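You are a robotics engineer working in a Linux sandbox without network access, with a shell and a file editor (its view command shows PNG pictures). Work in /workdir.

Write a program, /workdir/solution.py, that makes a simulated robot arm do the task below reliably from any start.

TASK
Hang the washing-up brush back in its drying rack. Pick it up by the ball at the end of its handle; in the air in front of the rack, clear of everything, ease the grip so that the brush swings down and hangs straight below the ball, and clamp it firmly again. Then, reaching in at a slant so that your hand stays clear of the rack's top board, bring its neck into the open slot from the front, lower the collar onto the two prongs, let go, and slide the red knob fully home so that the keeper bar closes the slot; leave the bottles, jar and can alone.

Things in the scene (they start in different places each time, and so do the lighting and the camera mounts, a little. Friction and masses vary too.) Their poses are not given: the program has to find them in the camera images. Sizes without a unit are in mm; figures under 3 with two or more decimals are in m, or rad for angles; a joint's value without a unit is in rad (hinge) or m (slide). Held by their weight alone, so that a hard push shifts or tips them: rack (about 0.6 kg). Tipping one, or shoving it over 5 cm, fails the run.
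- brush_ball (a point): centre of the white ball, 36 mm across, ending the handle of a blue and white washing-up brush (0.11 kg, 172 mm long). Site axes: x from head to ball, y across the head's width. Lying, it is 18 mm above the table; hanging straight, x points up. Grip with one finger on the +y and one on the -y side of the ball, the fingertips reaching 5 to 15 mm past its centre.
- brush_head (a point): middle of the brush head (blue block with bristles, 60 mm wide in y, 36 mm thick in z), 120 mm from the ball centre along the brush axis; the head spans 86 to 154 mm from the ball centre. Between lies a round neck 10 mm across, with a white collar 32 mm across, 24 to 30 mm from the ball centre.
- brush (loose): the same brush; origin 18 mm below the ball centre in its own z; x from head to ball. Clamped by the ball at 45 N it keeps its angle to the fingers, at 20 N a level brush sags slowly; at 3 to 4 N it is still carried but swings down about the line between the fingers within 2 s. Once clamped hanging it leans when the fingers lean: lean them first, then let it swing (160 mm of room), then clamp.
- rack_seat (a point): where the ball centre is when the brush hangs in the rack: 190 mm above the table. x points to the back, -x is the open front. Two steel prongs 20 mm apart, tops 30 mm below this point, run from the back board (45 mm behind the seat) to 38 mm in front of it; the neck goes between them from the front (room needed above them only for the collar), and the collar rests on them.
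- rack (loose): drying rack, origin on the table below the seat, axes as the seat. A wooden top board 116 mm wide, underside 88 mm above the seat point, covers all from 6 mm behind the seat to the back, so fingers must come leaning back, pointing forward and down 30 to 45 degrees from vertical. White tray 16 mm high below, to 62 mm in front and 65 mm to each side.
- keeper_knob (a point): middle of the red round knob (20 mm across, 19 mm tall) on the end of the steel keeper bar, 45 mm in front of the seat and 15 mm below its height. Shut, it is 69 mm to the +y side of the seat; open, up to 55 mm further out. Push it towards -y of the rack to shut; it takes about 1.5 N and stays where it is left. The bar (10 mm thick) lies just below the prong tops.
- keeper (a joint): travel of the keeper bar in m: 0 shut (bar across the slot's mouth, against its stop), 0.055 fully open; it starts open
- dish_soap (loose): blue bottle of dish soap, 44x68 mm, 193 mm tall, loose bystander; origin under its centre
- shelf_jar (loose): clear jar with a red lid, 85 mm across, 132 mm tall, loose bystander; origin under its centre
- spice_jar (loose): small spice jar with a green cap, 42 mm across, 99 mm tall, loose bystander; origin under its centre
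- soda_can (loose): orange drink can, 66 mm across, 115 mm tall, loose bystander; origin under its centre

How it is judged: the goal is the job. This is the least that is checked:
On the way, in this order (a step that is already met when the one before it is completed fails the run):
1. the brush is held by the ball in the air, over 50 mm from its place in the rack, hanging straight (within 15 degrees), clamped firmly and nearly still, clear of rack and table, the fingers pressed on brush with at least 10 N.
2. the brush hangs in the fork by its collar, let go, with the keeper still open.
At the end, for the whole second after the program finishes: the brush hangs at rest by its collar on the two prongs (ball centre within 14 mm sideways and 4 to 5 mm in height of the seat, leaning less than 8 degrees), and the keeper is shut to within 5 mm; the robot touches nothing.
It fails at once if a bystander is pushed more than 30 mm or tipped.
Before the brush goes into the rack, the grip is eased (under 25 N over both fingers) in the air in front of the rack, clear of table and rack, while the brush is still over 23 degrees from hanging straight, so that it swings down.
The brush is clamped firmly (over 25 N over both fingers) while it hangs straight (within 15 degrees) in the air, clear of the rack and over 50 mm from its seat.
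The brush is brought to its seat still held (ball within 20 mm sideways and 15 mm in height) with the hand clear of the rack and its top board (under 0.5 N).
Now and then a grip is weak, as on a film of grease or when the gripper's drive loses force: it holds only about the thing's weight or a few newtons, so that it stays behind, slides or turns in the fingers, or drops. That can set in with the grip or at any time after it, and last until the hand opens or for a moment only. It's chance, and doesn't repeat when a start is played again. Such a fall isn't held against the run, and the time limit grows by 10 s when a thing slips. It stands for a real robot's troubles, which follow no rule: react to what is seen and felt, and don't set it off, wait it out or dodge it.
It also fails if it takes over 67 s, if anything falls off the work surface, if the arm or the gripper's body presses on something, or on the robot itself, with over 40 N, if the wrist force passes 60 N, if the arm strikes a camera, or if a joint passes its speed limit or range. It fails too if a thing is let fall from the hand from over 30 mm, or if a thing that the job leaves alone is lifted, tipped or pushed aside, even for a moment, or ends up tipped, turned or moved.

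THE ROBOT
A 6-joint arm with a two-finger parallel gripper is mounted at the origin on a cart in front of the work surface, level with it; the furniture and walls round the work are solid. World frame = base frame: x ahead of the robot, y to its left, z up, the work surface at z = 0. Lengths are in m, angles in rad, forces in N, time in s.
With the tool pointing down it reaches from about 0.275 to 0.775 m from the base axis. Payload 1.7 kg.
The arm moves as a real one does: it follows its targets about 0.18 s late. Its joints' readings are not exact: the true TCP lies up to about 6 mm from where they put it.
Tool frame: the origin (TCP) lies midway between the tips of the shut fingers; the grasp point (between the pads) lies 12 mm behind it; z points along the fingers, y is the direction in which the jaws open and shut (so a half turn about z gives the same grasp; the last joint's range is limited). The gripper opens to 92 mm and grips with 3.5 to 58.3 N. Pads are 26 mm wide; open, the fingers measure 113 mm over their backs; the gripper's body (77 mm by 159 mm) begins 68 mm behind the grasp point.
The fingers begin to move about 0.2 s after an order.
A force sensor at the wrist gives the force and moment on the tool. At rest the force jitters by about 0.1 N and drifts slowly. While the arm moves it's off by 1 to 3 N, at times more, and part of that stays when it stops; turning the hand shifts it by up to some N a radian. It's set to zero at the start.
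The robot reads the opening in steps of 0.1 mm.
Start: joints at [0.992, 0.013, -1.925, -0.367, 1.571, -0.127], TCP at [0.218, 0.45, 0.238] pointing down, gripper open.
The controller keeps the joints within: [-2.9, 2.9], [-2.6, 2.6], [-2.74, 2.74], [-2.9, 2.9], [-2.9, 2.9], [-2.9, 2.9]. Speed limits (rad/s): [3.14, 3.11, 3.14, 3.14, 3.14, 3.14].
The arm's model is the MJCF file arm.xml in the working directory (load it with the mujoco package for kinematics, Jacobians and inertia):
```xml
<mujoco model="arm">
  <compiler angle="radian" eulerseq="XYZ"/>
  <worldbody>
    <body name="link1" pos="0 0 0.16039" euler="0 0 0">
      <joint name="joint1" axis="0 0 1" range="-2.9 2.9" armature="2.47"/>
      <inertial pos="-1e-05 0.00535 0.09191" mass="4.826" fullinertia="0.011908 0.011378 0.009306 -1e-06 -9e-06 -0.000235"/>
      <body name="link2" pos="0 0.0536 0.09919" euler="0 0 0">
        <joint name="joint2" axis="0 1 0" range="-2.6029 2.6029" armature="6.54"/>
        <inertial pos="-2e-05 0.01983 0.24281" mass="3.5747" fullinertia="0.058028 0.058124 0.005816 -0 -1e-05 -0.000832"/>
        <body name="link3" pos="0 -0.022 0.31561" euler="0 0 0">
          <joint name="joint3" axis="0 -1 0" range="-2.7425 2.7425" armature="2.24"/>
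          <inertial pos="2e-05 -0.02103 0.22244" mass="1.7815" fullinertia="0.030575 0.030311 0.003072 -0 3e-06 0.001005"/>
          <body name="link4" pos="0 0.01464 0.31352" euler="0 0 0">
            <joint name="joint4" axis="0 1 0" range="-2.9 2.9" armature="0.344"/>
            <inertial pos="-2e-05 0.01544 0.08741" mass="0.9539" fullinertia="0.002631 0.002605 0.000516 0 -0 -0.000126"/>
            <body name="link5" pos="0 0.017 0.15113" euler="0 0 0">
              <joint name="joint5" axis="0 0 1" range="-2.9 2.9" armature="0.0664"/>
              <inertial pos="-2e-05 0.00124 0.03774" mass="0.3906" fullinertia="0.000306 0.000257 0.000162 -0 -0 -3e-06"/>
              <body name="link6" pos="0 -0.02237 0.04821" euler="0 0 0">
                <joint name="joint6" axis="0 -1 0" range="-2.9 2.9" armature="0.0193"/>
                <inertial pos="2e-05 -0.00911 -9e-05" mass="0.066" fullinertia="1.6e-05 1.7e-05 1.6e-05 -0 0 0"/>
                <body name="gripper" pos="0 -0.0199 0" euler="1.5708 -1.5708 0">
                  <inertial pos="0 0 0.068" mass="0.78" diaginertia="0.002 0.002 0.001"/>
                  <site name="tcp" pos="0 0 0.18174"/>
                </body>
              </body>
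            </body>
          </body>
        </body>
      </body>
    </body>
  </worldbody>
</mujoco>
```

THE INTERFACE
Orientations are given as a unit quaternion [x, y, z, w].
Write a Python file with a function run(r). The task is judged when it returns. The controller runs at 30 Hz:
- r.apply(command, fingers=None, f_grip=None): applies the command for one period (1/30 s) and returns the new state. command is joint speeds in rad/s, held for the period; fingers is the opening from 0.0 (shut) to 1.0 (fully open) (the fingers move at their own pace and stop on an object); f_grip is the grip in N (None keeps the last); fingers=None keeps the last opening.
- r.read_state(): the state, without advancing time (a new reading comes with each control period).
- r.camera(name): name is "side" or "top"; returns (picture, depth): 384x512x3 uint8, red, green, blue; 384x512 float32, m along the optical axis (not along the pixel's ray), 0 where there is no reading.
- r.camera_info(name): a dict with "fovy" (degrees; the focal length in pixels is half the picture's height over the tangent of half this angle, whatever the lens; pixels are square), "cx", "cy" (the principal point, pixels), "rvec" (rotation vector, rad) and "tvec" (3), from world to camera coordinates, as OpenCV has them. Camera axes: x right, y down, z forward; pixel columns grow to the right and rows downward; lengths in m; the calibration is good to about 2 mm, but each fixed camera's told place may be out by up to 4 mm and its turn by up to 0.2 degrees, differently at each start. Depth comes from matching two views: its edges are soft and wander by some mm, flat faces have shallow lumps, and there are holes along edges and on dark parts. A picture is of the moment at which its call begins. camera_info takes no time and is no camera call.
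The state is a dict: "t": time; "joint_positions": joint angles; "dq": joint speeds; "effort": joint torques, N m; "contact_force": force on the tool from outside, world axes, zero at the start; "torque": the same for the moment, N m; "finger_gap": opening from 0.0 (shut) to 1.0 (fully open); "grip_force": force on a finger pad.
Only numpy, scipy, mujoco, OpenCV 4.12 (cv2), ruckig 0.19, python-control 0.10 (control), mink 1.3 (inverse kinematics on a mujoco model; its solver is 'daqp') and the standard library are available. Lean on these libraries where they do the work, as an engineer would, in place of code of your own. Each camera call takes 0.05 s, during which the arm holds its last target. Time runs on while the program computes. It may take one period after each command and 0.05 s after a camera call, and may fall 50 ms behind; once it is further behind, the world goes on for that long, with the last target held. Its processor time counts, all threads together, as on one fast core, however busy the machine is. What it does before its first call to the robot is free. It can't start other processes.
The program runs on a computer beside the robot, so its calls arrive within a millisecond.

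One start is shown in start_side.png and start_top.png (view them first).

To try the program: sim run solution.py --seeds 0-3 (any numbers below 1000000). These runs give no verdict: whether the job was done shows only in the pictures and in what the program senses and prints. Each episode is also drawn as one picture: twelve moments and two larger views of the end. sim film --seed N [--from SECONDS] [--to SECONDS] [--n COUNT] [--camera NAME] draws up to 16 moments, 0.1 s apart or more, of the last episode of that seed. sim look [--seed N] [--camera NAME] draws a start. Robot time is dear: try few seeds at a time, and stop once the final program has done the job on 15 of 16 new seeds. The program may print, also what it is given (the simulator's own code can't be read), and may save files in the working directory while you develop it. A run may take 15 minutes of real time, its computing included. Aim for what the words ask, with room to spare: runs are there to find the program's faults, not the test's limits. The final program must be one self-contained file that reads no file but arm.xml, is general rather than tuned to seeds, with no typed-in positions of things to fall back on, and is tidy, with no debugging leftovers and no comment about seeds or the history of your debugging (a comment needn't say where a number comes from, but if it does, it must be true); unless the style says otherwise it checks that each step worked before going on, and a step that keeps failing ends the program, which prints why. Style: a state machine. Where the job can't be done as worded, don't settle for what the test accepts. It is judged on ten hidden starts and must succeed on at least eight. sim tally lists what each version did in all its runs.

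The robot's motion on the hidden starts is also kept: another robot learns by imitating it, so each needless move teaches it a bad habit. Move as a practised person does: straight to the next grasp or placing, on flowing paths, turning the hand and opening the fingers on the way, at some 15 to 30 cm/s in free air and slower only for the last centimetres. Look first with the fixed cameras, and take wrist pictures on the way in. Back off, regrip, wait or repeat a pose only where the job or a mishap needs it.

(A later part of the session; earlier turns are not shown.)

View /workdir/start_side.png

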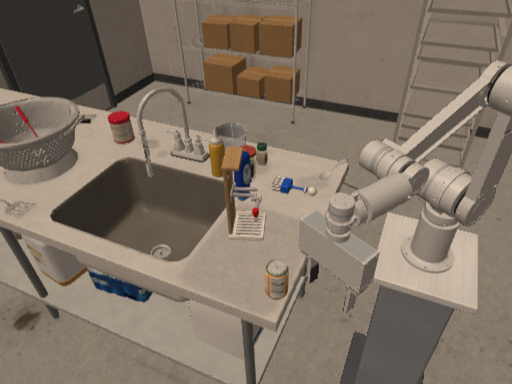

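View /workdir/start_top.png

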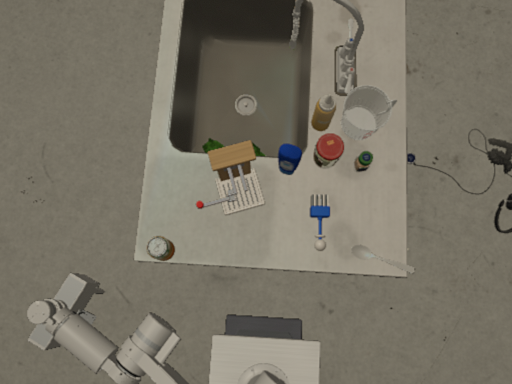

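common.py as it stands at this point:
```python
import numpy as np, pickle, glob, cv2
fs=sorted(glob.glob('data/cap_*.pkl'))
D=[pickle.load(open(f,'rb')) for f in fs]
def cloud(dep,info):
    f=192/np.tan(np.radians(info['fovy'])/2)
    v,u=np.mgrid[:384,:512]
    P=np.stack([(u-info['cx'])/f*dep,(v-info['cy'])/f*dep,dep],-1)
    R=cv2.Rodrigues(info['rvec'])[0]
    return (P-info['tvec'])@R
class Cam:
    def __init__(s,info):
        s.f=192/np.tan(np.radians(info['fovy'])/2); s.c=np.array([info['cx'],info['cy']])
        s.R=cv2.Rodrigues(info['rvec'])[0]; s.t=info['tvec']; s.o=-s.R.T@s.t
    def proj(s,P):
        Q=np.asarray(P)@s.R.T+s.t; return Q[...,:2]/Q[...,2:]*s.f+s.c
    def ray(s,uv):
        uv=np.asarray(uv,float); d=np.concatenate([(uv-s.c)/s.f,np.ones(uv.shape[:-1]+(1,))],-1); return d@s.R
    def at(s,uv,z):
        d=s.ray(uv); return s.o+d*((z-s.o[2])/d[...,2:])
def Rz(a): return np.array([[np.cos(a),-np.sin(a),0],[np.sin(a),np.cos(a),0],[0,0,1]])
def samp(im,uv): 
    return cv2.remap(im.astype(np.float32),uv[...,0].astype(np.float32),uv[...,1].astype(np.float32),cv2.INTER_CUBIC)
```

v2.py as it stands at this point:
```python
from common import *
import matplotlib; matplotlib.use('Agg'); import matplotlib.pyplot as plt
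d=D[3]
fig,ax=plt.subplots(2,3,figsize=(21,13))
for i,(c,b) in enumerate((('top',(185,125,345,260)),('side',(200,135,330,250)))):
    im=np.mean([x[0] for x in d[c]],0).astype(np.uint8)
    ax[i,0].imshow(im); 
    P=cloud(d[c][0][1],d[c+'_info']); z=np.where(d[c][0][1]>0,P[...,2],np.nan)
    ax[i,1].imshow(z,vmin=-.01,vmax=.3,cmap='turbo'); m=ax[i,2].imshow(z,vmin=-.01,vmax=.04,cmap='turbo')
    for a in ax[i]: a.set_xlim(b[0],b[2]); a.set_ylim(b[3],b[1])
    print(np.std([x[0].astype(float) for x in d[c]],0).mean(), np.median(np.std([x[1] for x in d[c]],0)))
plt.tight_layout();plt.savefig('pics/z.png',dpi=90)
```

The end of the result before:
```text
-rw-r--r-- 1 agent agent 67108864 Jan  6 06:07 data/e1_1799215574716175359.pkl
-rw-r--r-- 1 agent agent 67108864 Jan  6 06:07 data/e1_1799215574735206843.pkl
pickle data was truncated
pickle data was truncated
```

```bash
cd /workdir; cat > salv.py <<'E'
import pickle,glob,numpy as np
for n,f in enumerate(sorted(glob.glob('data/e1_*'))):
    u=pickle._Unpickler(open(f,'rb'))
    try: u.load()
    except Exception as e: pass
    objs=list(u.memo.values())
    pics=[o for o in objs if isinstance(o,tuple) and len(o)==3 and isinstance(o[0],str) and isinstance(o[2],dict)]
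    log=[o for o in objs if isinstance(o,dict) and 'qt' in o]
    print(len(log),[p[0] for p in pics])
    pickle.dump(dict(log=log,pics=pics),open(f'data/s1_{n}.pkl','wb'))
E
python salv.py; rm data/e1_*; cat > v5.py <<'E'
from common import *
import matplotlib; matplotlib.use('Agg'); import matplotlib.pyplot as plt
fig,ax=plt.subplots(6,2,figsize=(22,16))
for n in (0,1):
    L=pickle.load(open(f'data/s1_{n}.pkl','rb')); g=lambda k:np.array([l[k] for l in L['log']]); t=g('t')
    ax[0,n].plot(t,g('x')[:,:3]);ax[0,n].plot(t,g('p'),':'); ax[1,n].plot(t,1000*(g('p')-g('x')[:,:3]));ax[1,n].set_ylim(-3,3)
    ax[2,n].plot(t,g('contact_force'));ax[3,n].plot(t,g('torque'));ax[4,n].plot(t,g('finger_gap')*92);ax[5,n].plot(t,g('grip_force'))
    for a in ax[:,n]:
        a.grid()
    for p in L['pics']: ax[0,n].text(p[1]['t'],0,p[0],rotation=90)
    sel=[p for p in L['pics'] if p[0]!='swing']
    for c,b in (('top',(170,120,340,260)),('side',(190,120,360,260))):
        ims=[cv2.putText(cv2.resize(p[2][c][0][b[1]:b[3],b[0]:b[2],::-1],None,fx=3,fy=3,interpolation=cv2.INTER_CUBIC),p[0],(5,20),0,.7,(0,255,255),2) for p in (sel if c=='top' else sel[2:6]+L['pics'][6:12]+sel[7:])]
        ims+=[ims[0]*0]*(-len(ims)%4)
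        cv2.imwrite(f'pics/e{n}_{c}.png',np.vstack([np.hstack(ims[i:i+4]) for i in range(0,len(ims),4)]))
plt.tight_layout();plt.savefig('pics/z.png',dpi=90)
E
python v5.py
```

View /workdir/pics/z.png

View /workdir/pics/e0_top.png

View /workdir/pics/e0_side.png

```text
704 ['start', 'above', 'down', 'closed', 'lifted', 'pre', 'swing', 'swing', 'swing', 'swing', 'swing', 'swing', 'swing', 'swing', 'swing', 'swing', 'swing', 'swing', 'hang', 'clamped', 'front', 'in', 'seated', 'open']
756 ['start', 'above', 'down', 'closed', 'lifted', 'pre', 'swing', 'swing', 'swing', 'swing', 'swing', 'swing', 'swing', 'swing', 'swing', 'swing', 'swing', 'swing', 'hang', 'clamped', 'front', 'in', 'seated', 'open']
```

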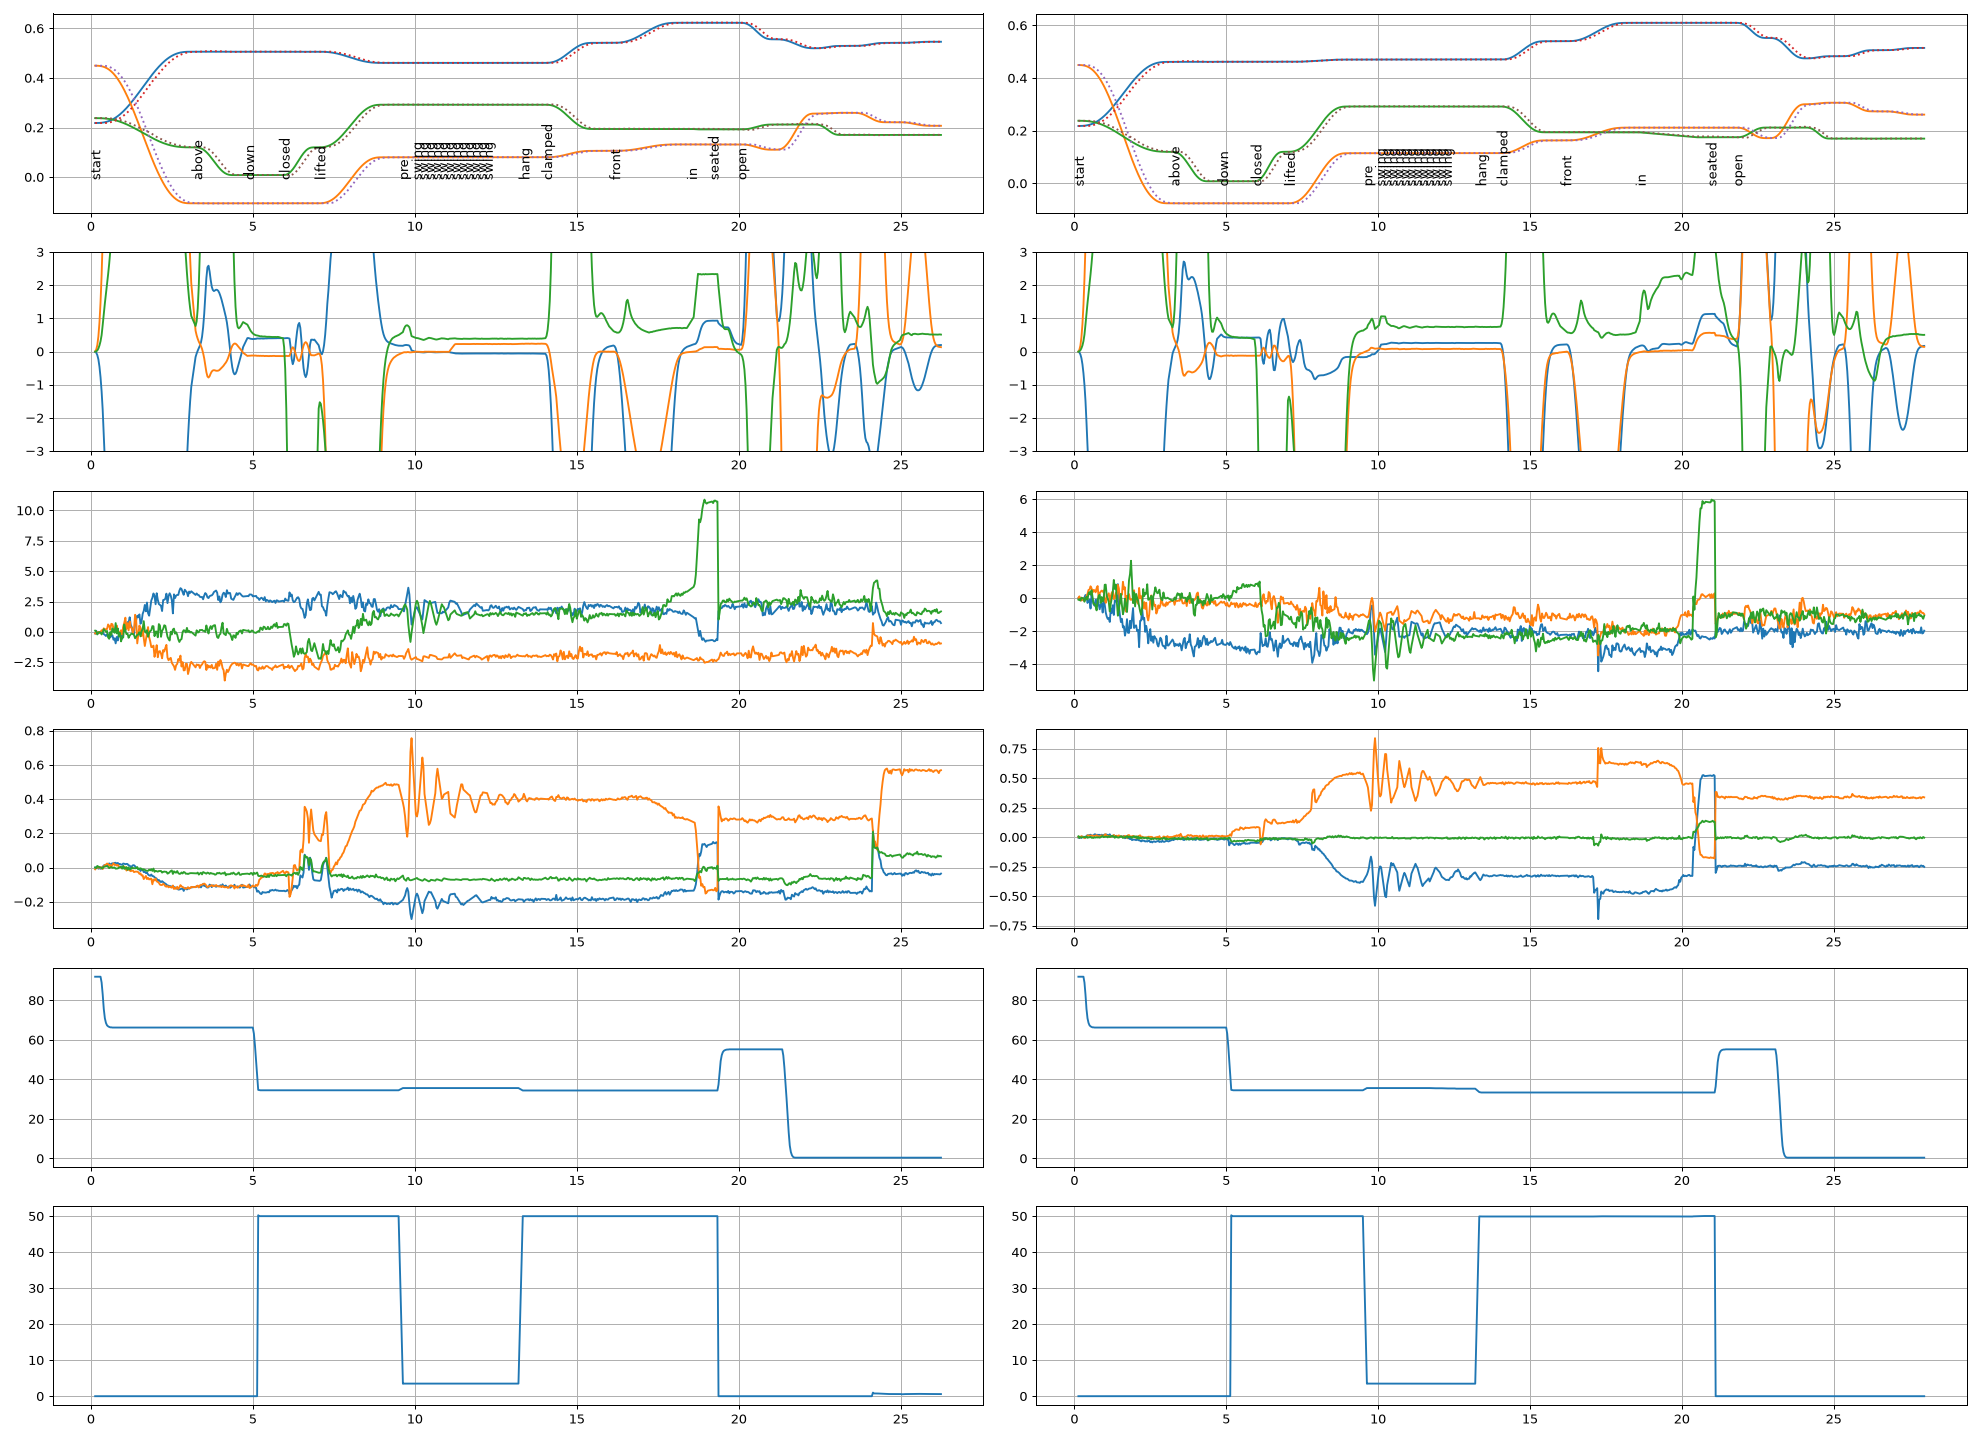

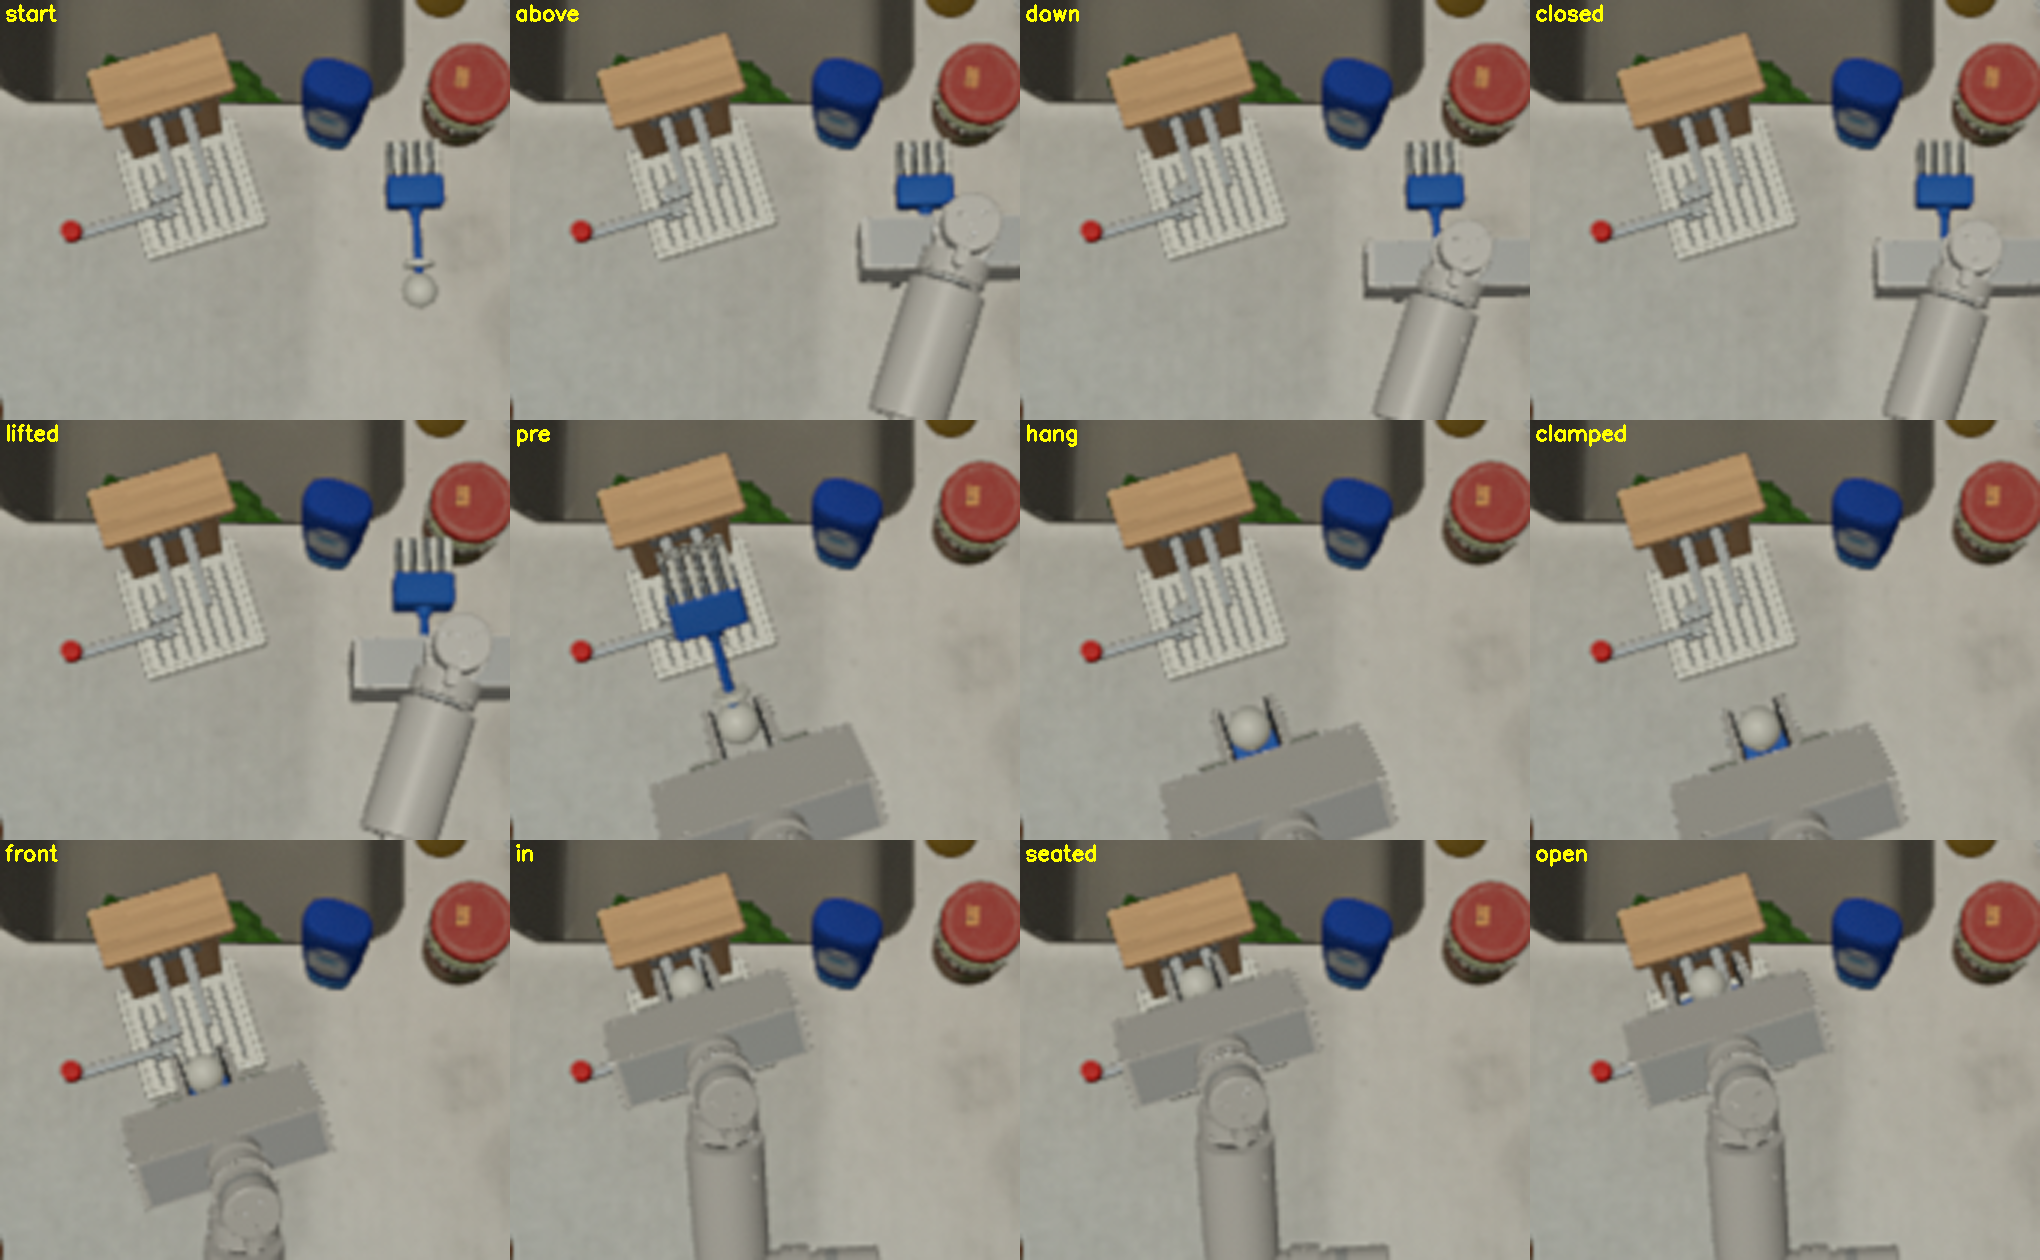

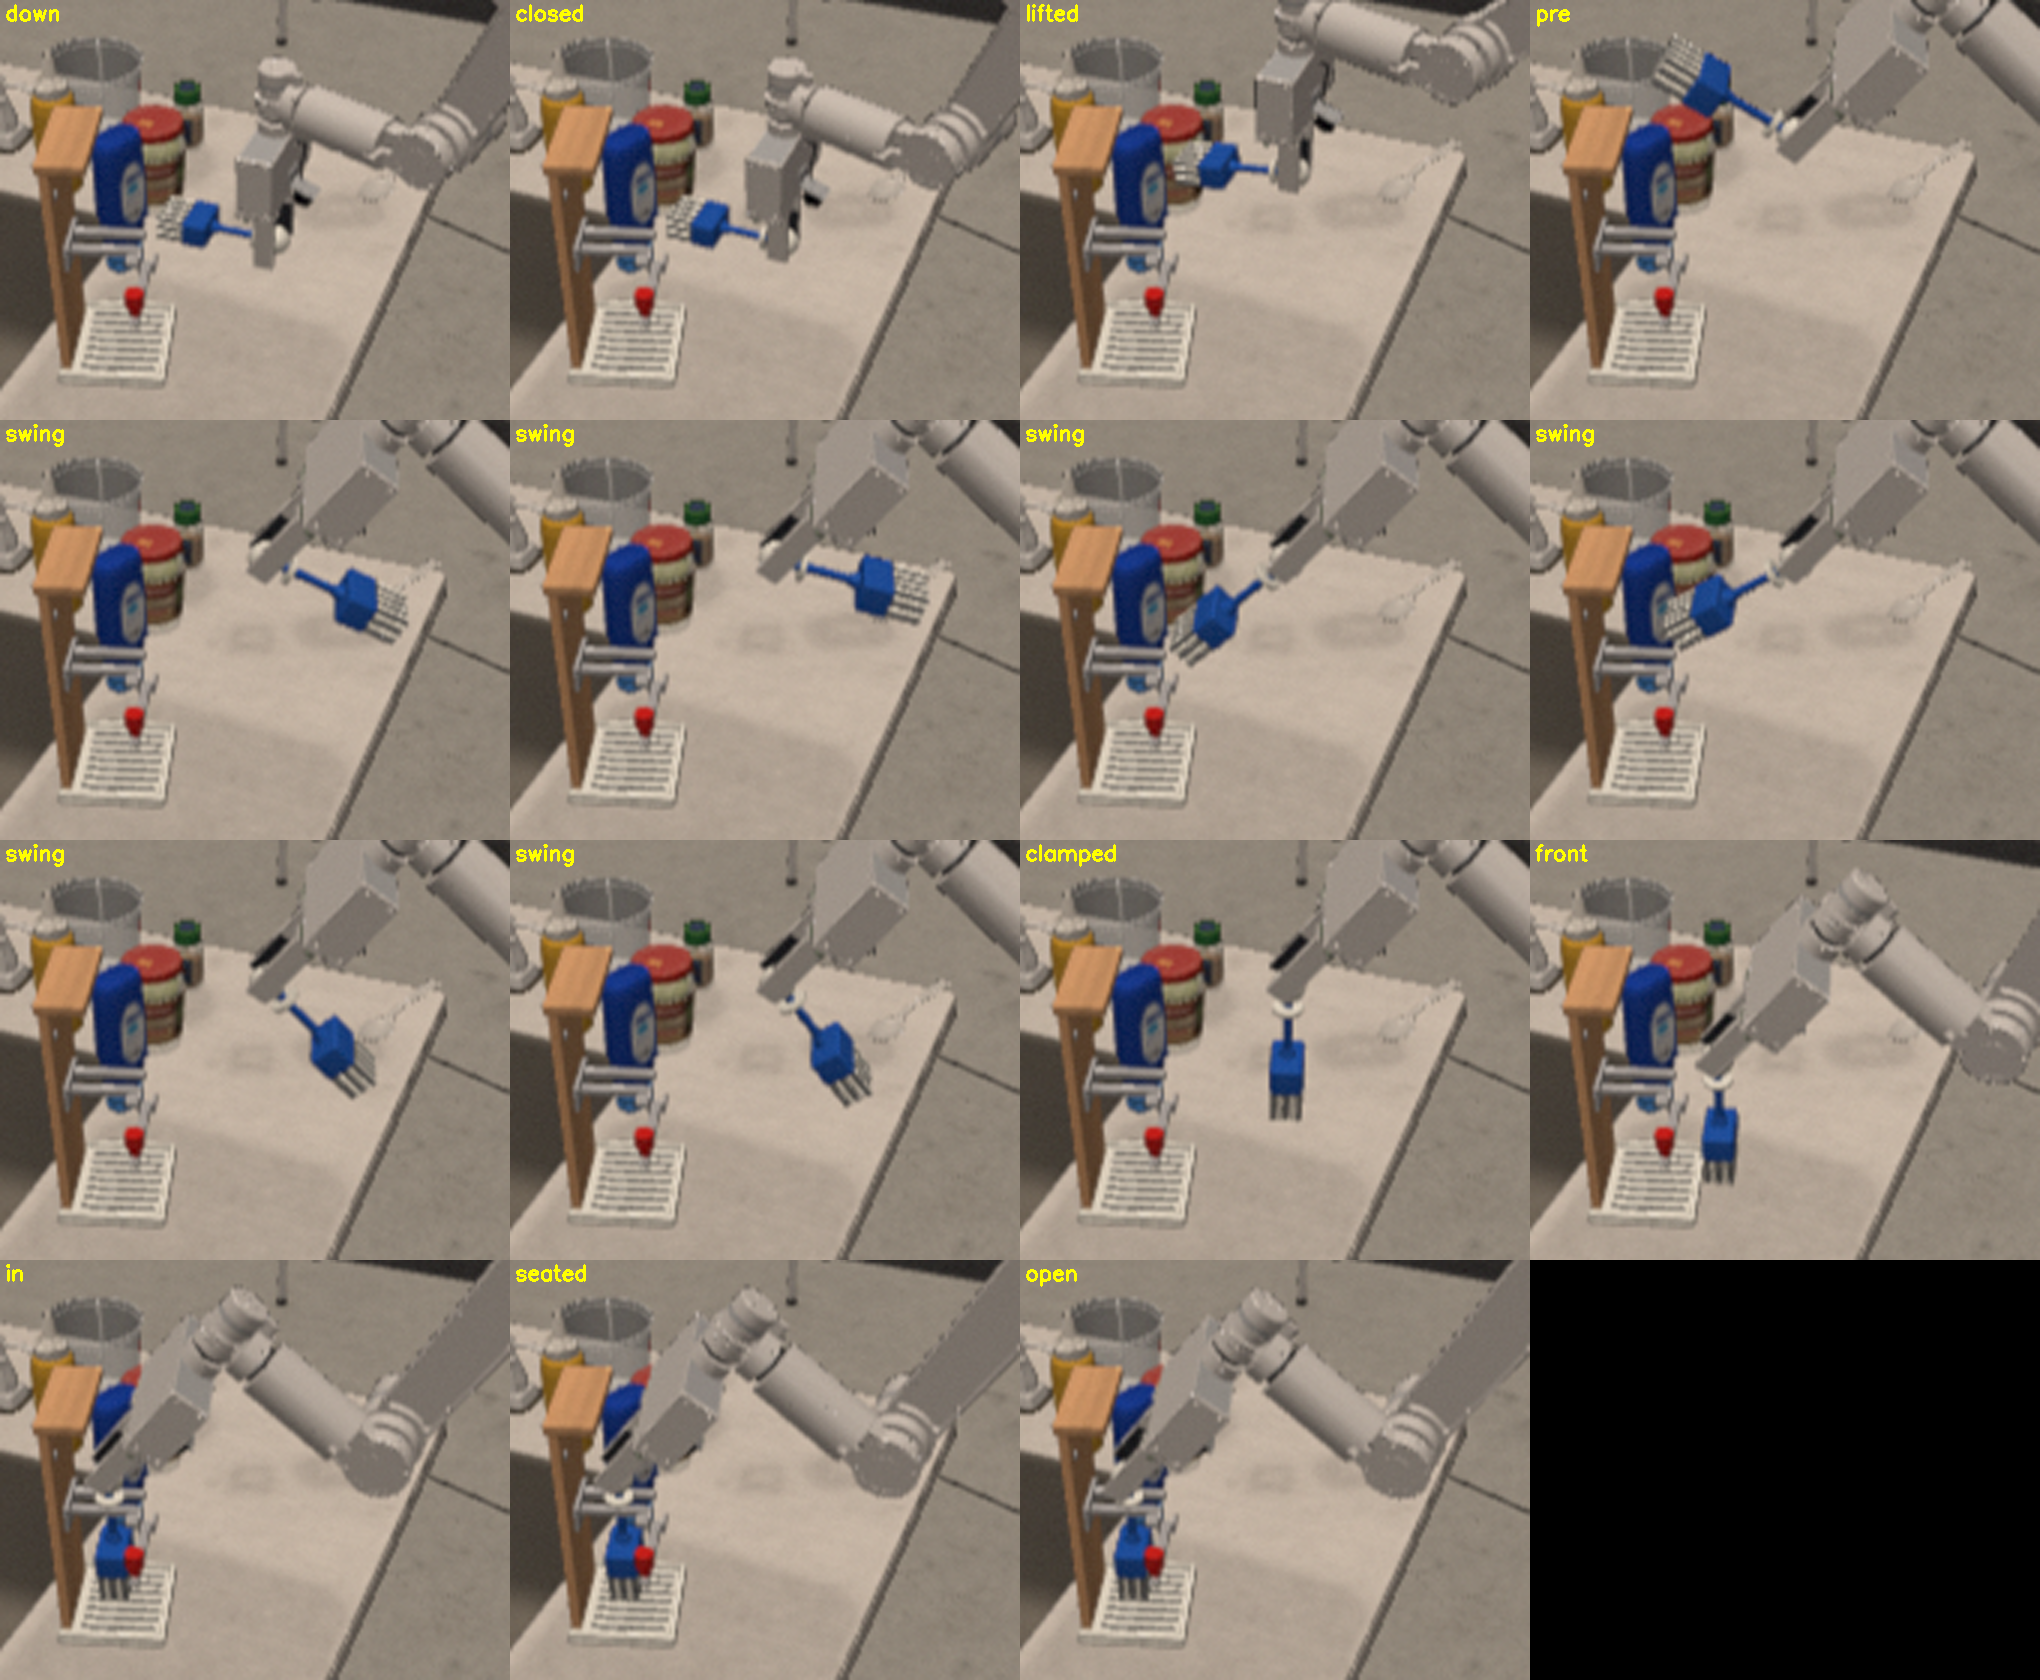

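```bash
cd /workdir; cat > part1.py <<'E'
"""Hang the washing-up brush in its drying rack and shut the keeper.

A state machine (class Job) drives the arm (class Arm) from what the two fixed
cameras show (class Eyes) and what the wrist and the fingers feel.  Things are
located by fitting their known outlines to colour edges.  The held brush is
measured against the rack in the same pictures, so that the errors of the
cameras and of the arm's readings drop out before the neck enters the slot.
"""
import itertools
from collections import deque, namedtuple

import cv2
import mink
import mujoco
import numpy as np
import ruckig
from scipy.spatial import cKDTree
from scipy.spatial.transform import Rotation

DT = 1 / 30
UP = np.array([0.0, 0.0, 1.0])


# ---------------------------------------------------------------- geometry

class Pose(namedtuple("Pose", "p R")):
    """Origin and axes of a body in the world."""

    def world(self, local):
        return np.asarray(local) @ self.R.T + self.p

    def local(self, world):
        return (np.asarray(world) - self.p) @ self.R

    @property
    def yaw(self):
        return np.arctan2(self.R[1, 0], self.R[0, 0])


def turn(axes, angles):
    return Rotation.from_euler(axes, angles).as_matrix()


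def wrap(angle):
    return (angle + np.pi) % (2 * np.pi) - np.pi


def grid(xs, ys, zs):
    return np.array(list(itertools.product(xs, ys, zs)), float)


def rod(x0, x1, radius):
    a = np.linspace(0, 2 * np.pi, 16, endpoint=False)
    return np.array([(x, radius * np.cos(t), radius * np.sin(t)) for x in (x0, x1) for t in a])


# Brush frame: origin at the ball's centre, x towards the head, y across the head.
BALL_RADIUS = 0.018
BRUSH_LENGTH = 0.154
BLOCK_MIDDLE = 0.103
BLOCK = grid((0.086, 0.120), (-0.030, 0.030), (-0.018, 0.018))
NECK = rod(0.030, 0.086, 0.005)
COLLAR = rod(0.024, 0.030, 0.016)
BLUE_SPOTS = np.vstack([grid((0.094, 0.103, 0.112), (-0.02, 0, 0.02), (0,)),
                        grid(np.linspace(0.045, 0.075, 7), (0,), (0,))])
BARE_SPOTS = np.vstack([grid((0.04, 0.05, 0.06), (-0.02, 0.02), (0,)), [(0.148, 0, 0)]])

# Rack frame: origin at the seat, x to the back, z up.
SEAT_HEIGHT = 0.190
BOARD_TOP = grid((0.006, 0.057), (-0.058, 0.058), (0.100,))
KNOB_X, KNOB_Z = -0.045, -0.015
KNOB_SHUT, KNOB_TRAVEL, KNOB_RADIUS = 0.069, 0.055, 0.010


# -------------------------------------------------------------- perception

class Camera:
    def __init__(self, info):
        self.f = 192 / np.tan(np.radians(info["fovy"]) / 2)
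        self.centre = np.array([info["cx"], info["cy"]], float)
        self.R = Rotation.from_rotvec(info["rvec"]).as_matrix()
        self.origin = -self.R.T @ info["tvec"]

    def project(self, points):
        c = (points - self.origin) @ self.R.T
        return c[..., :2] / c[..., 2:] * self.f + self.centre

    def jacobian(self, points):
        """Pixels per metre of world motion, (n, 2, 3)."""
        c = (points - self.origin) @ self.R.T
        return self.f / c[:, 2, None, None] * (self.R[:2] - (c[:, :2] / c[:, 2:])[:, :, None] * self.R[2])

    def rays(self, pixels):
        xy = (pixels - self.centre) / self.f
        return np.concatenate([xy, np.ones_like(xy[..., :1])], -1) @ self.R

    def at_height(self, pixels, z):
        ray = self.rays(pixels)
        return self.origin + ray * (z - self.origin[2]) / ray[..., 2:]

    def cloud(self, depth, mask):
        mask = mask & (depth > 0)
        return self.origin + self.rays(pixels_of(mask)) * depth[mask][:, None]


def pixels_of(mask):
    return np.argwhere(mask)[:, ::-1].astype(float)


def blobs(mask, least_area):
    _, labels, stats, _ = cv2.connectedComponentsWithStats(mask.astype(np.uint8))
    return [labels == i for i in np.flatnonzero(stats[:, cv2.CC_STAT_AREA] >= least_area) if i]


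def sample(image, pixels):
    return cv2.remap(image, pixels.astype(np.float32), None, cv2.INTER_LINEAR)


def channels(picture):
    return cv2.split(picture.astype(np.float32))


def blueness(picture):
    red, _, blue = channels(picture)
    return np.clip(((blue - red) / (blue + red + 20) - 0.1) / 0.2, 0, 1)


class Outline:
    """Silhouette of a convex solid: points on it, their pixels and outward normals."""

    def __init__(self, camera, solid):
        uv = camera.project(solid)
        a = cv2.convexHull(uv.astype(np.float32), returnPoints=False)[:, 0]
        b = np.roll(a, -1)
        side = uv[b] - uv[a]
        length = np.linalg.norm(side, axis=1)
        self._normals = side[:, ::-1] * (1, -1) / length[:, None]
        self._offsets = np.sum(self._normals * uv[a], 1)
        ends = np.cumsum(length)
        s = np.arange(0.5, ends[-1], 1.0)
        k = np.searchsorted(ends, s)
        share = ((ends[k] - s) / length[k])[:, None]
        self.points = share * solid[a[k]] + (1 - share) * solid[b[k]]
        self.pixels = camera.project(self.points)
        self.normals = self._normals[k]

    def outside(self, other):
        """How far, in pixels, each point of the other outline lies outside this one."""
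        return np.max(other.pixels @ self._normals.T - self._offsets, 1)


def board_edges(camera, rack):
    board = Outline(camera, rack.world(BOARD_TOP))
    return board.points, board.normals


def blue_edges(camera, brush):
    """Border of what shows of the brush's blue block and neck."""
    block, neck, collar = (Outline(camera, brush.world(s)) for s in (BLOCK, NECK, COLLAR))
    on_block = neck.outside(block) > 2
    on_neck = block.outside(neck) > 3
    on_collar = np.zeros(len(collar.points), bool)
    if brush.local(camera.origin)[0] < COLLAR[-1, 0]:
        on_neck &= collar.outside(neck) > 1
        on_collar = neck.outside(collar) < -0.3
    return (np.vstack([block.points[on_block], neck.points[on_neck], collar.points[on_collar]]),
            np.vstack([block.normals[on_block], neck.normals[on_neck], -collar.normals[on_collar]]))


def pinched_ball_edges(camera, brush):
    """The ball's two flanks, which stand out against the dark finger pads."""
    sight = brush.p - camera.origin
    along = np.cross(sight, brush.R[:, 1])
    along /= np.linalg.norm(along)
    a = np.linspace(-0.5, 0.5, 7)
    rim = np.outer(np.cos(a), brush.R[:, 1]) + np.outer(np.sin(a), along)
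    points = brush.p + BALL_RADIUS * np.vstack([rim, -rim])
    normals = camera.project(points) - camera.project(brush.p)
    return points, normals / np.linalg.norm(normals, axis=1, keepdims=True)


def edge_offsets(image, pixels, normals, reach):
    """Distance along each normal to the image's steepest fall, and whether there is one."""
    steps = np.arange(-reach - 1, reach + 1.01, 0.25)
    profile = sample(image, pixels[:, None] + steps[:, None] * normals[:, None])
    fall, at = profile[:, :-4] - profile[:, 4:], steps[2:-2]
    best = np.argmax(fall * np.exp(-0.5 * (at / reach) ** 2), 1)
    peak = fall[np.arange(len(fall)), best]
    weight = np.maximum(fall - 0.6 * peak[:, None], 0) * (abs(at - at[best, None]) <= 1.25) + 1e-9
    return weight @ at / weight.sum(1), peak > 10


def fit_pose(guess, spread, views, axes=np.eye(3)):
    """Move a body until its edges lie on those in the pictures.

    spread: how far the guess may be out, in shifts along and turns about the axes.
    views: (camera, image in which the body is bright, function giving its edges).
    Returns the pose and, for each view, the share of the edges that was found.
    """
    pose, change = guess, np.zeros(6)
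    prior = np.diag(1 / np.square(spread))
    for reach in (4, 3, 2, 1.5, 1.5):
        hessian, gradient, support = prior.copy(), -prior @ change, []
        for camera, image, edges in views:
            points, normals = edges(camera, pose)
            offset, found = edge_offsets(image, camera.project(points), normals, reach)
            pull = np.einsum("ni,nij->nj", normals, camera.jacobian(points))
            J = np.hstack([pull @ axes, np.cross(points - pose.p, pull) @ axes])
            weight = found / (1 + (offset / (0.4 * reach)) ** 2) / 0.5 ** 2
            hessian += J.T @ (weight[:, None] * J)
            gradient += J.T @ (weight * offset)
            support.append(np.mean(found & (abs(offset) < 1)))
        change = change + np.linalg.solve(hessian, gradient)
        pose = Pose(guess.p + axes @ change[:3],
                    Rotation.from_rotvec(axes @ change[3:]).as_matrix() @ guess.R)
    return pose, support


def best_brush(camera, blue, positions, rotations):
    """Of the candidate poses, the one that best explains the blue pixels, and its score."""
    def mean_blue(spots):
        points = positions[:, None] + spots @ rotations.transpose(0, 2, 1)
        return sample(blue, camera.project(points)).mean(1)

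    score = mean_blue(BLUE_SPOTS) - mean_blue(BARE_SPOTS)
    k = np.argmax(score)
    return Pose(positions[k], rotations[k]), score[k]
E
cat > t1.py <<'E'
from common import D
from part1 import *
import time
np.set_printoptions(precision=2,suppress=True,linewidth=200)
FIX=1e-6
for d in D:
    top,side=Camera(d['top_info']),Camera(d['side_info'])
    im,dep=d['top'][0]; sim=d['side'][0][0]
    r,g,b=channels(im); sr,sg,sb=channels(sim)
    wood=(r-b>0.25*r)&(r>110)&(g>0.65*r)&(g<r)
    for m in blobs(wood,300):
        P=top.cloud(dep,m)
        if abs(np.median(P[:,2])-.29)<.03:
            W=top.at_height(pixels_of(m),.29);c=W.mean(0);e,v=np.linalg.eigh(np.cov(W[:,:2].T)); x=v[:,0]*np.sign(v[0,0]); R=turn('z',np.arctan2(x[1],x[0]))
            g0=Pose(c-R@BOARD_TOP.mean(0),R)
    t=time.time();rack,sup=fit_pose(g0,[.01,.01,FIX,FIX,FIX,.1],[(top,r-b,board_edges)]);t=time.time()-t
    pts,n=board_edges(top,rack); off,f=edge_offsets(r-b,top.project(pts),n,1.5); L=rack.local(pts)
    res=[np.median(off[s]) for s in (L[:,0]<.0061,L[:,0]>.0569,L[:,1]>.0579,L[:,1]<-.0579)]
    # prong symmetry against the back board
    ys=np.arange(-.03,.0301,.0005); prof=sample(b,top.project(rack.world(grid(np.linspace(.015,.032,8),ys,[-.03])).reshape(8,-1,3))).mean(0); w=np.maximum(prof-.5*(prof.max()+prof.min()),0)
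    pl=[(w*ys)[s].sum()/w[s].sum()*1e3 for s in (ys>0,ys<0)]
    def red(cam,r,g,b):
        w=np.clip((r-np.maximum(g,b))/(r+20)-.25,0,.2); c=cam.project(rack.world([KNOB_X,.115,KNOB_Z])); uv=pixels_of(w>0); k=np.linalg.norm(uv-c,axis=1)<14; ww=w[w>0][k]; return ww@uv[k]/ww.sum()
    kn=rack.local(top.at_height(red(top,r,g,b),.175))
    ks=red(side,sr,sg,sb)-side.project(rack.world([KNOB_X,kn[1],KNOB_Z]))
    out=[]
    for F in (sr-sb,sr,sr-.5*sb):
        r2,s2=fit_pose(rack,[.01,.01,FIX,FIX,FIX,FIX],[(side,F,board_edges)],side.R.T); out.append(side.project(r2.p+[0,0,.1])-side.project(rack.p+[0,0,.1])-ks)
    print('rack',rack.p*1e3,np.degrees(rack.yaw).round(1),np.array(sup),np.array(res),'prong',np.array(pl),'knob',kn*1e3,'%.3f'%t,'\n   side shift knob',ks,'board-knob',*out)
    bl=blueness(im)
    core=cv2.erode((bl>.5).astype(np.uint8),np.ones((6,6)))>0
    best=None
    for m in blobs(core,3):
        if np.median(top.cloud(dep,m)[:,2])>.08: continue
        h=top.at_height(pixels_of(m).mean(0),.018); Rs=turn('z',np.radians(np.arange(0,360,3))[:,None])
        c=best_brush(top,bl,h-Rs[:,:,0]*BLOCK_MIDDLE,Rs)
        if best is None or c[1]>best[1]: best=c
    for F,G in ((b-r,sb-sr),(-r,-sr),(.5*b-r,.5*sb-sr)):
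        br,s=fit_pose(best[0],[.01,.01,FIX,FIX,FIX,.1],[(top,F,blue_edges)])
        b2,s2=fit_pose(br,[.01,.01,FIX,FIX,FIX,.1],[(side,G,blue_edges)])
        print('   brush',round(best[1],2),br.p*1e3,np.degrees([br.yaw,b2.yaw-br.yaw]),np.array(s+s2),(b2.p-br.p)*1e3,side.project(b2.world([.09,0,0]))-side.project(br.world([.09,0,0]))-ks)
E
python t1.py
```

```text
rack [603.96 208.21 190.  ] 34.3 [0.98] [ 0.56  0.68  0.02 -0.01] prong [ 15.82 -14.08] knob [-43.71 111.18 -15.  ] 0.006 
   side shift knob [ 0.1  -1.77] board-knob [-0.01  0.6 ] [0.07 0.47] [0.03 0.52]
   brush 1.0 [459.28 -75.66  18.  ] [2.39 4.18] [0.76 0.78] [  2.9  -11.88  -0.  ] [-0.18  0.82]
   brush 1.0 [459.74 -75.61  18.  ] [2.74 2.64] [0.88 0.84] [ 2.38 -9.67 -0.  ] [-0.08  0.81]
   brush 1.0 [459.49 -75.72  18.  ] [2.62 3.43] [0.8  0.83] [  2.65 -10.79  -0.  ] [-0.13  0.82]
rack [597.64 133.69 190.  ] 19.7 [1.] [0.7  0.64 0.09 0.1 ] prong [ 15.84 -14.33] knob [-43.96 116.33 -15.  ] 0.005 
   side shift knob [-0.91  1.32] board-knob [0.78 0.42] [0.12 0.5 ] [0.38 0.42]
   brush 1.0 [ 490.61 -153.86   18.  ] [-14.93   1.19] [0.73 0.64] [-1.51  8.9  -0.  ] [0.21 0.21]
   brush 1.0 [ 491.01 -155.58   18.  ] [-13.66   1.44] [0.87 0.79] [-1.11  9.53 -0.  ] [0.01 0.32]
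   brush 1.0 [ 490.72 -154.67   18.  ] [-14.32   1.46] [0.76 0.63] [-1.34  9.02 -0.  ] [0.1  0.26]
rack [585.59 123.18 190.  ] 28.2 [1.] [0.5  0.47 0.03 0.09] prong [ 15.58 -14.41] knob [-44.63 107.46 -15.  ] 0.004 
   side shift knob [-0.15 -0.47] board-knob [0.   0.05] [-0.17  0.07] [-0.11  0.07]
   brush 1.0 [ 462.98 -125.87   18.  ] [12.55  2.86] [0.71 0.83] [ 2.96 -5.85 -0.  ] [-0.14  0.13]
   brush 1.0 [ 464.05 -125.89   18.  ] [13.07  1.08] [0.93 0.94] [ 1.3 -3.4 -0. ] [0.12 0.16]
   brush 1.0 [ 463.49 -125.87   18.  ] [12.76  2.2 ] [0.82 0.9 ] [ 2.15 -4.78 -0.  ] [-0.01  0.18]
rack [616.08 129.69 190.  ] 18.0 [1.] [ 0.63  0.52  0.07 -0.  ] prong [ 15.53 -14.52] knob [-44.99 118.79 -15.  ] 0.006 
   side shift knob [1.5  2.18] board-knob [-0.13  0.22] [-0.39  0.27] [-0.32  0.27]
   brush 1.0 [ 503.82 -105.82   18.  ] [0.77 3.04] [0.68 0.61] [-7.96  6.59 -0.  ] [-0.69 -0.07]
   brush 1.0 [ 504.51 -107.14   18.  ] [2.15 2.4 ] [0.85 0.77] [-7.81  8.53 -0.  ] [-0.81  0.06]
   brush 1.0 [ 504.13 -106.44   18.  ] [1.4  3.84] [0.79 0.74] [-7.69  6.57 -0.  ] [-0.84  0.1 ]
rack [624.43 158.46 190.  ] 19.2 [1.] [0.61 0.64 0.12 0.1 ] prong [ 15.19 -14.67] knob [-43.84 115.33 -15.  ] 0.005 
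   side shift knob [-0.63 -1.32] board-knob [-0.32  1.18] [-0.24  0.96] [-0.31  1.05]
   brush 1.0 [454.74 -81.05  18.  ] [21.36  1.01] [0.67 0.86] [ 6.98 -5.24 -0.  ] [-0.52  0.29]
   brush 1.0 [455.37 -80.52  18.  ] [21.15  0.27] [0.92 0.96] [ 5.2  -3.57 -0.  ] [-0.26  0.48]
   brush 1.0 [454.9  -80.67  18.  ] [21.07  0.58] [0.79 0.93] [ 6.18 -4.6  -0.  ] [-0.39  0.33]
rack [621.62 188.72 190.  ] 23.2 [0.75] [1.06 0.44 0.23 0.18] prong [ 14.92 -14.81] knob [-43.37 107.02 -15.  ] 0.004 
   side shift knob [ 0.01 -0.18] board-knob [-0.07  1.14] [0.18 0.61] [0.04 0.72]
   brush 1.0 [ 458.7  -128.68   18.  ] [-26.86  -0.84] [0.77 0.55] [-0.61  2.46 -0.  ] [0.18 0.42]
   brush 1.0 [ 459.1 -129.5   18. ] [-26.15  -1.2 ] [0.86 0.69] [ 0.19  3.84 -0.  ] [-0.03  0.52]
   brush 1.0 [ 458.85 -129.15   18.  ] [-26.46  -0.69] [0.82 0.65] [-0.31  2.97 -0.  ] [0.01 0.5 ]
rack [609.84 198.55 190.  ] 21.9 [1.] [0.69 0.62 0.08 0.06] prong [ 15.27 -14.69] knob [-44.46 110.54 -15.  ] 0.004 
   side shift knob [-0.83  0.48] board-knob [-0.19  0.49] [-0.11  0.32] [-0.14  0.34]
   brush 1.0 [ 497.74 -180.02   18.  ] [16.8   2.11] [0.61 0.84] [ 1.53  1.44 -0.  ] [0.25 0.11]
   brush 1.0 [ 498.37 -179.18   18.  ] [16.52  1.04] [0.89 0.95] [-0.39  4.18 -0.  ] [0.45 0.35]
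   brush 1.0 [ 497.92 -179.21   18.  ] [16.1   1.81] [0.69 0.92] [ 0.53  2.46 -0.  ] [0.38 0.24]
rack [606.86 138.29 190.  ] 24.6 [1.] [0.54 0.51 0.11 0.14] prong [ 14.83 -14.95] knob [-43.97 121.58 -15.  ] 0.006 
   side shift knob [-0.54 -0.44] board-knob [0.09 0.16] [-0.05  0.06] [-0.03  0.09]
   brush 0.99 [479.36 -99.46  18.  ] [10.09  4.93] [0.77 0.74] [ 2.6  -4.99 -0.  ] [0.06 0.76]
   brush 0.99 [480.31 -99.18  18.  ] [10.21  2.05] [0.95 0.85] [ 0.22 -1.25 -0.  ] [0.44 0.75]
   brush 0.99 [479.92 -99.31  18.  ] [10.12  3.29] [0.92 0.8 ] [ 1.35 -3.03 -0.  ] [0.26 0.72]
```

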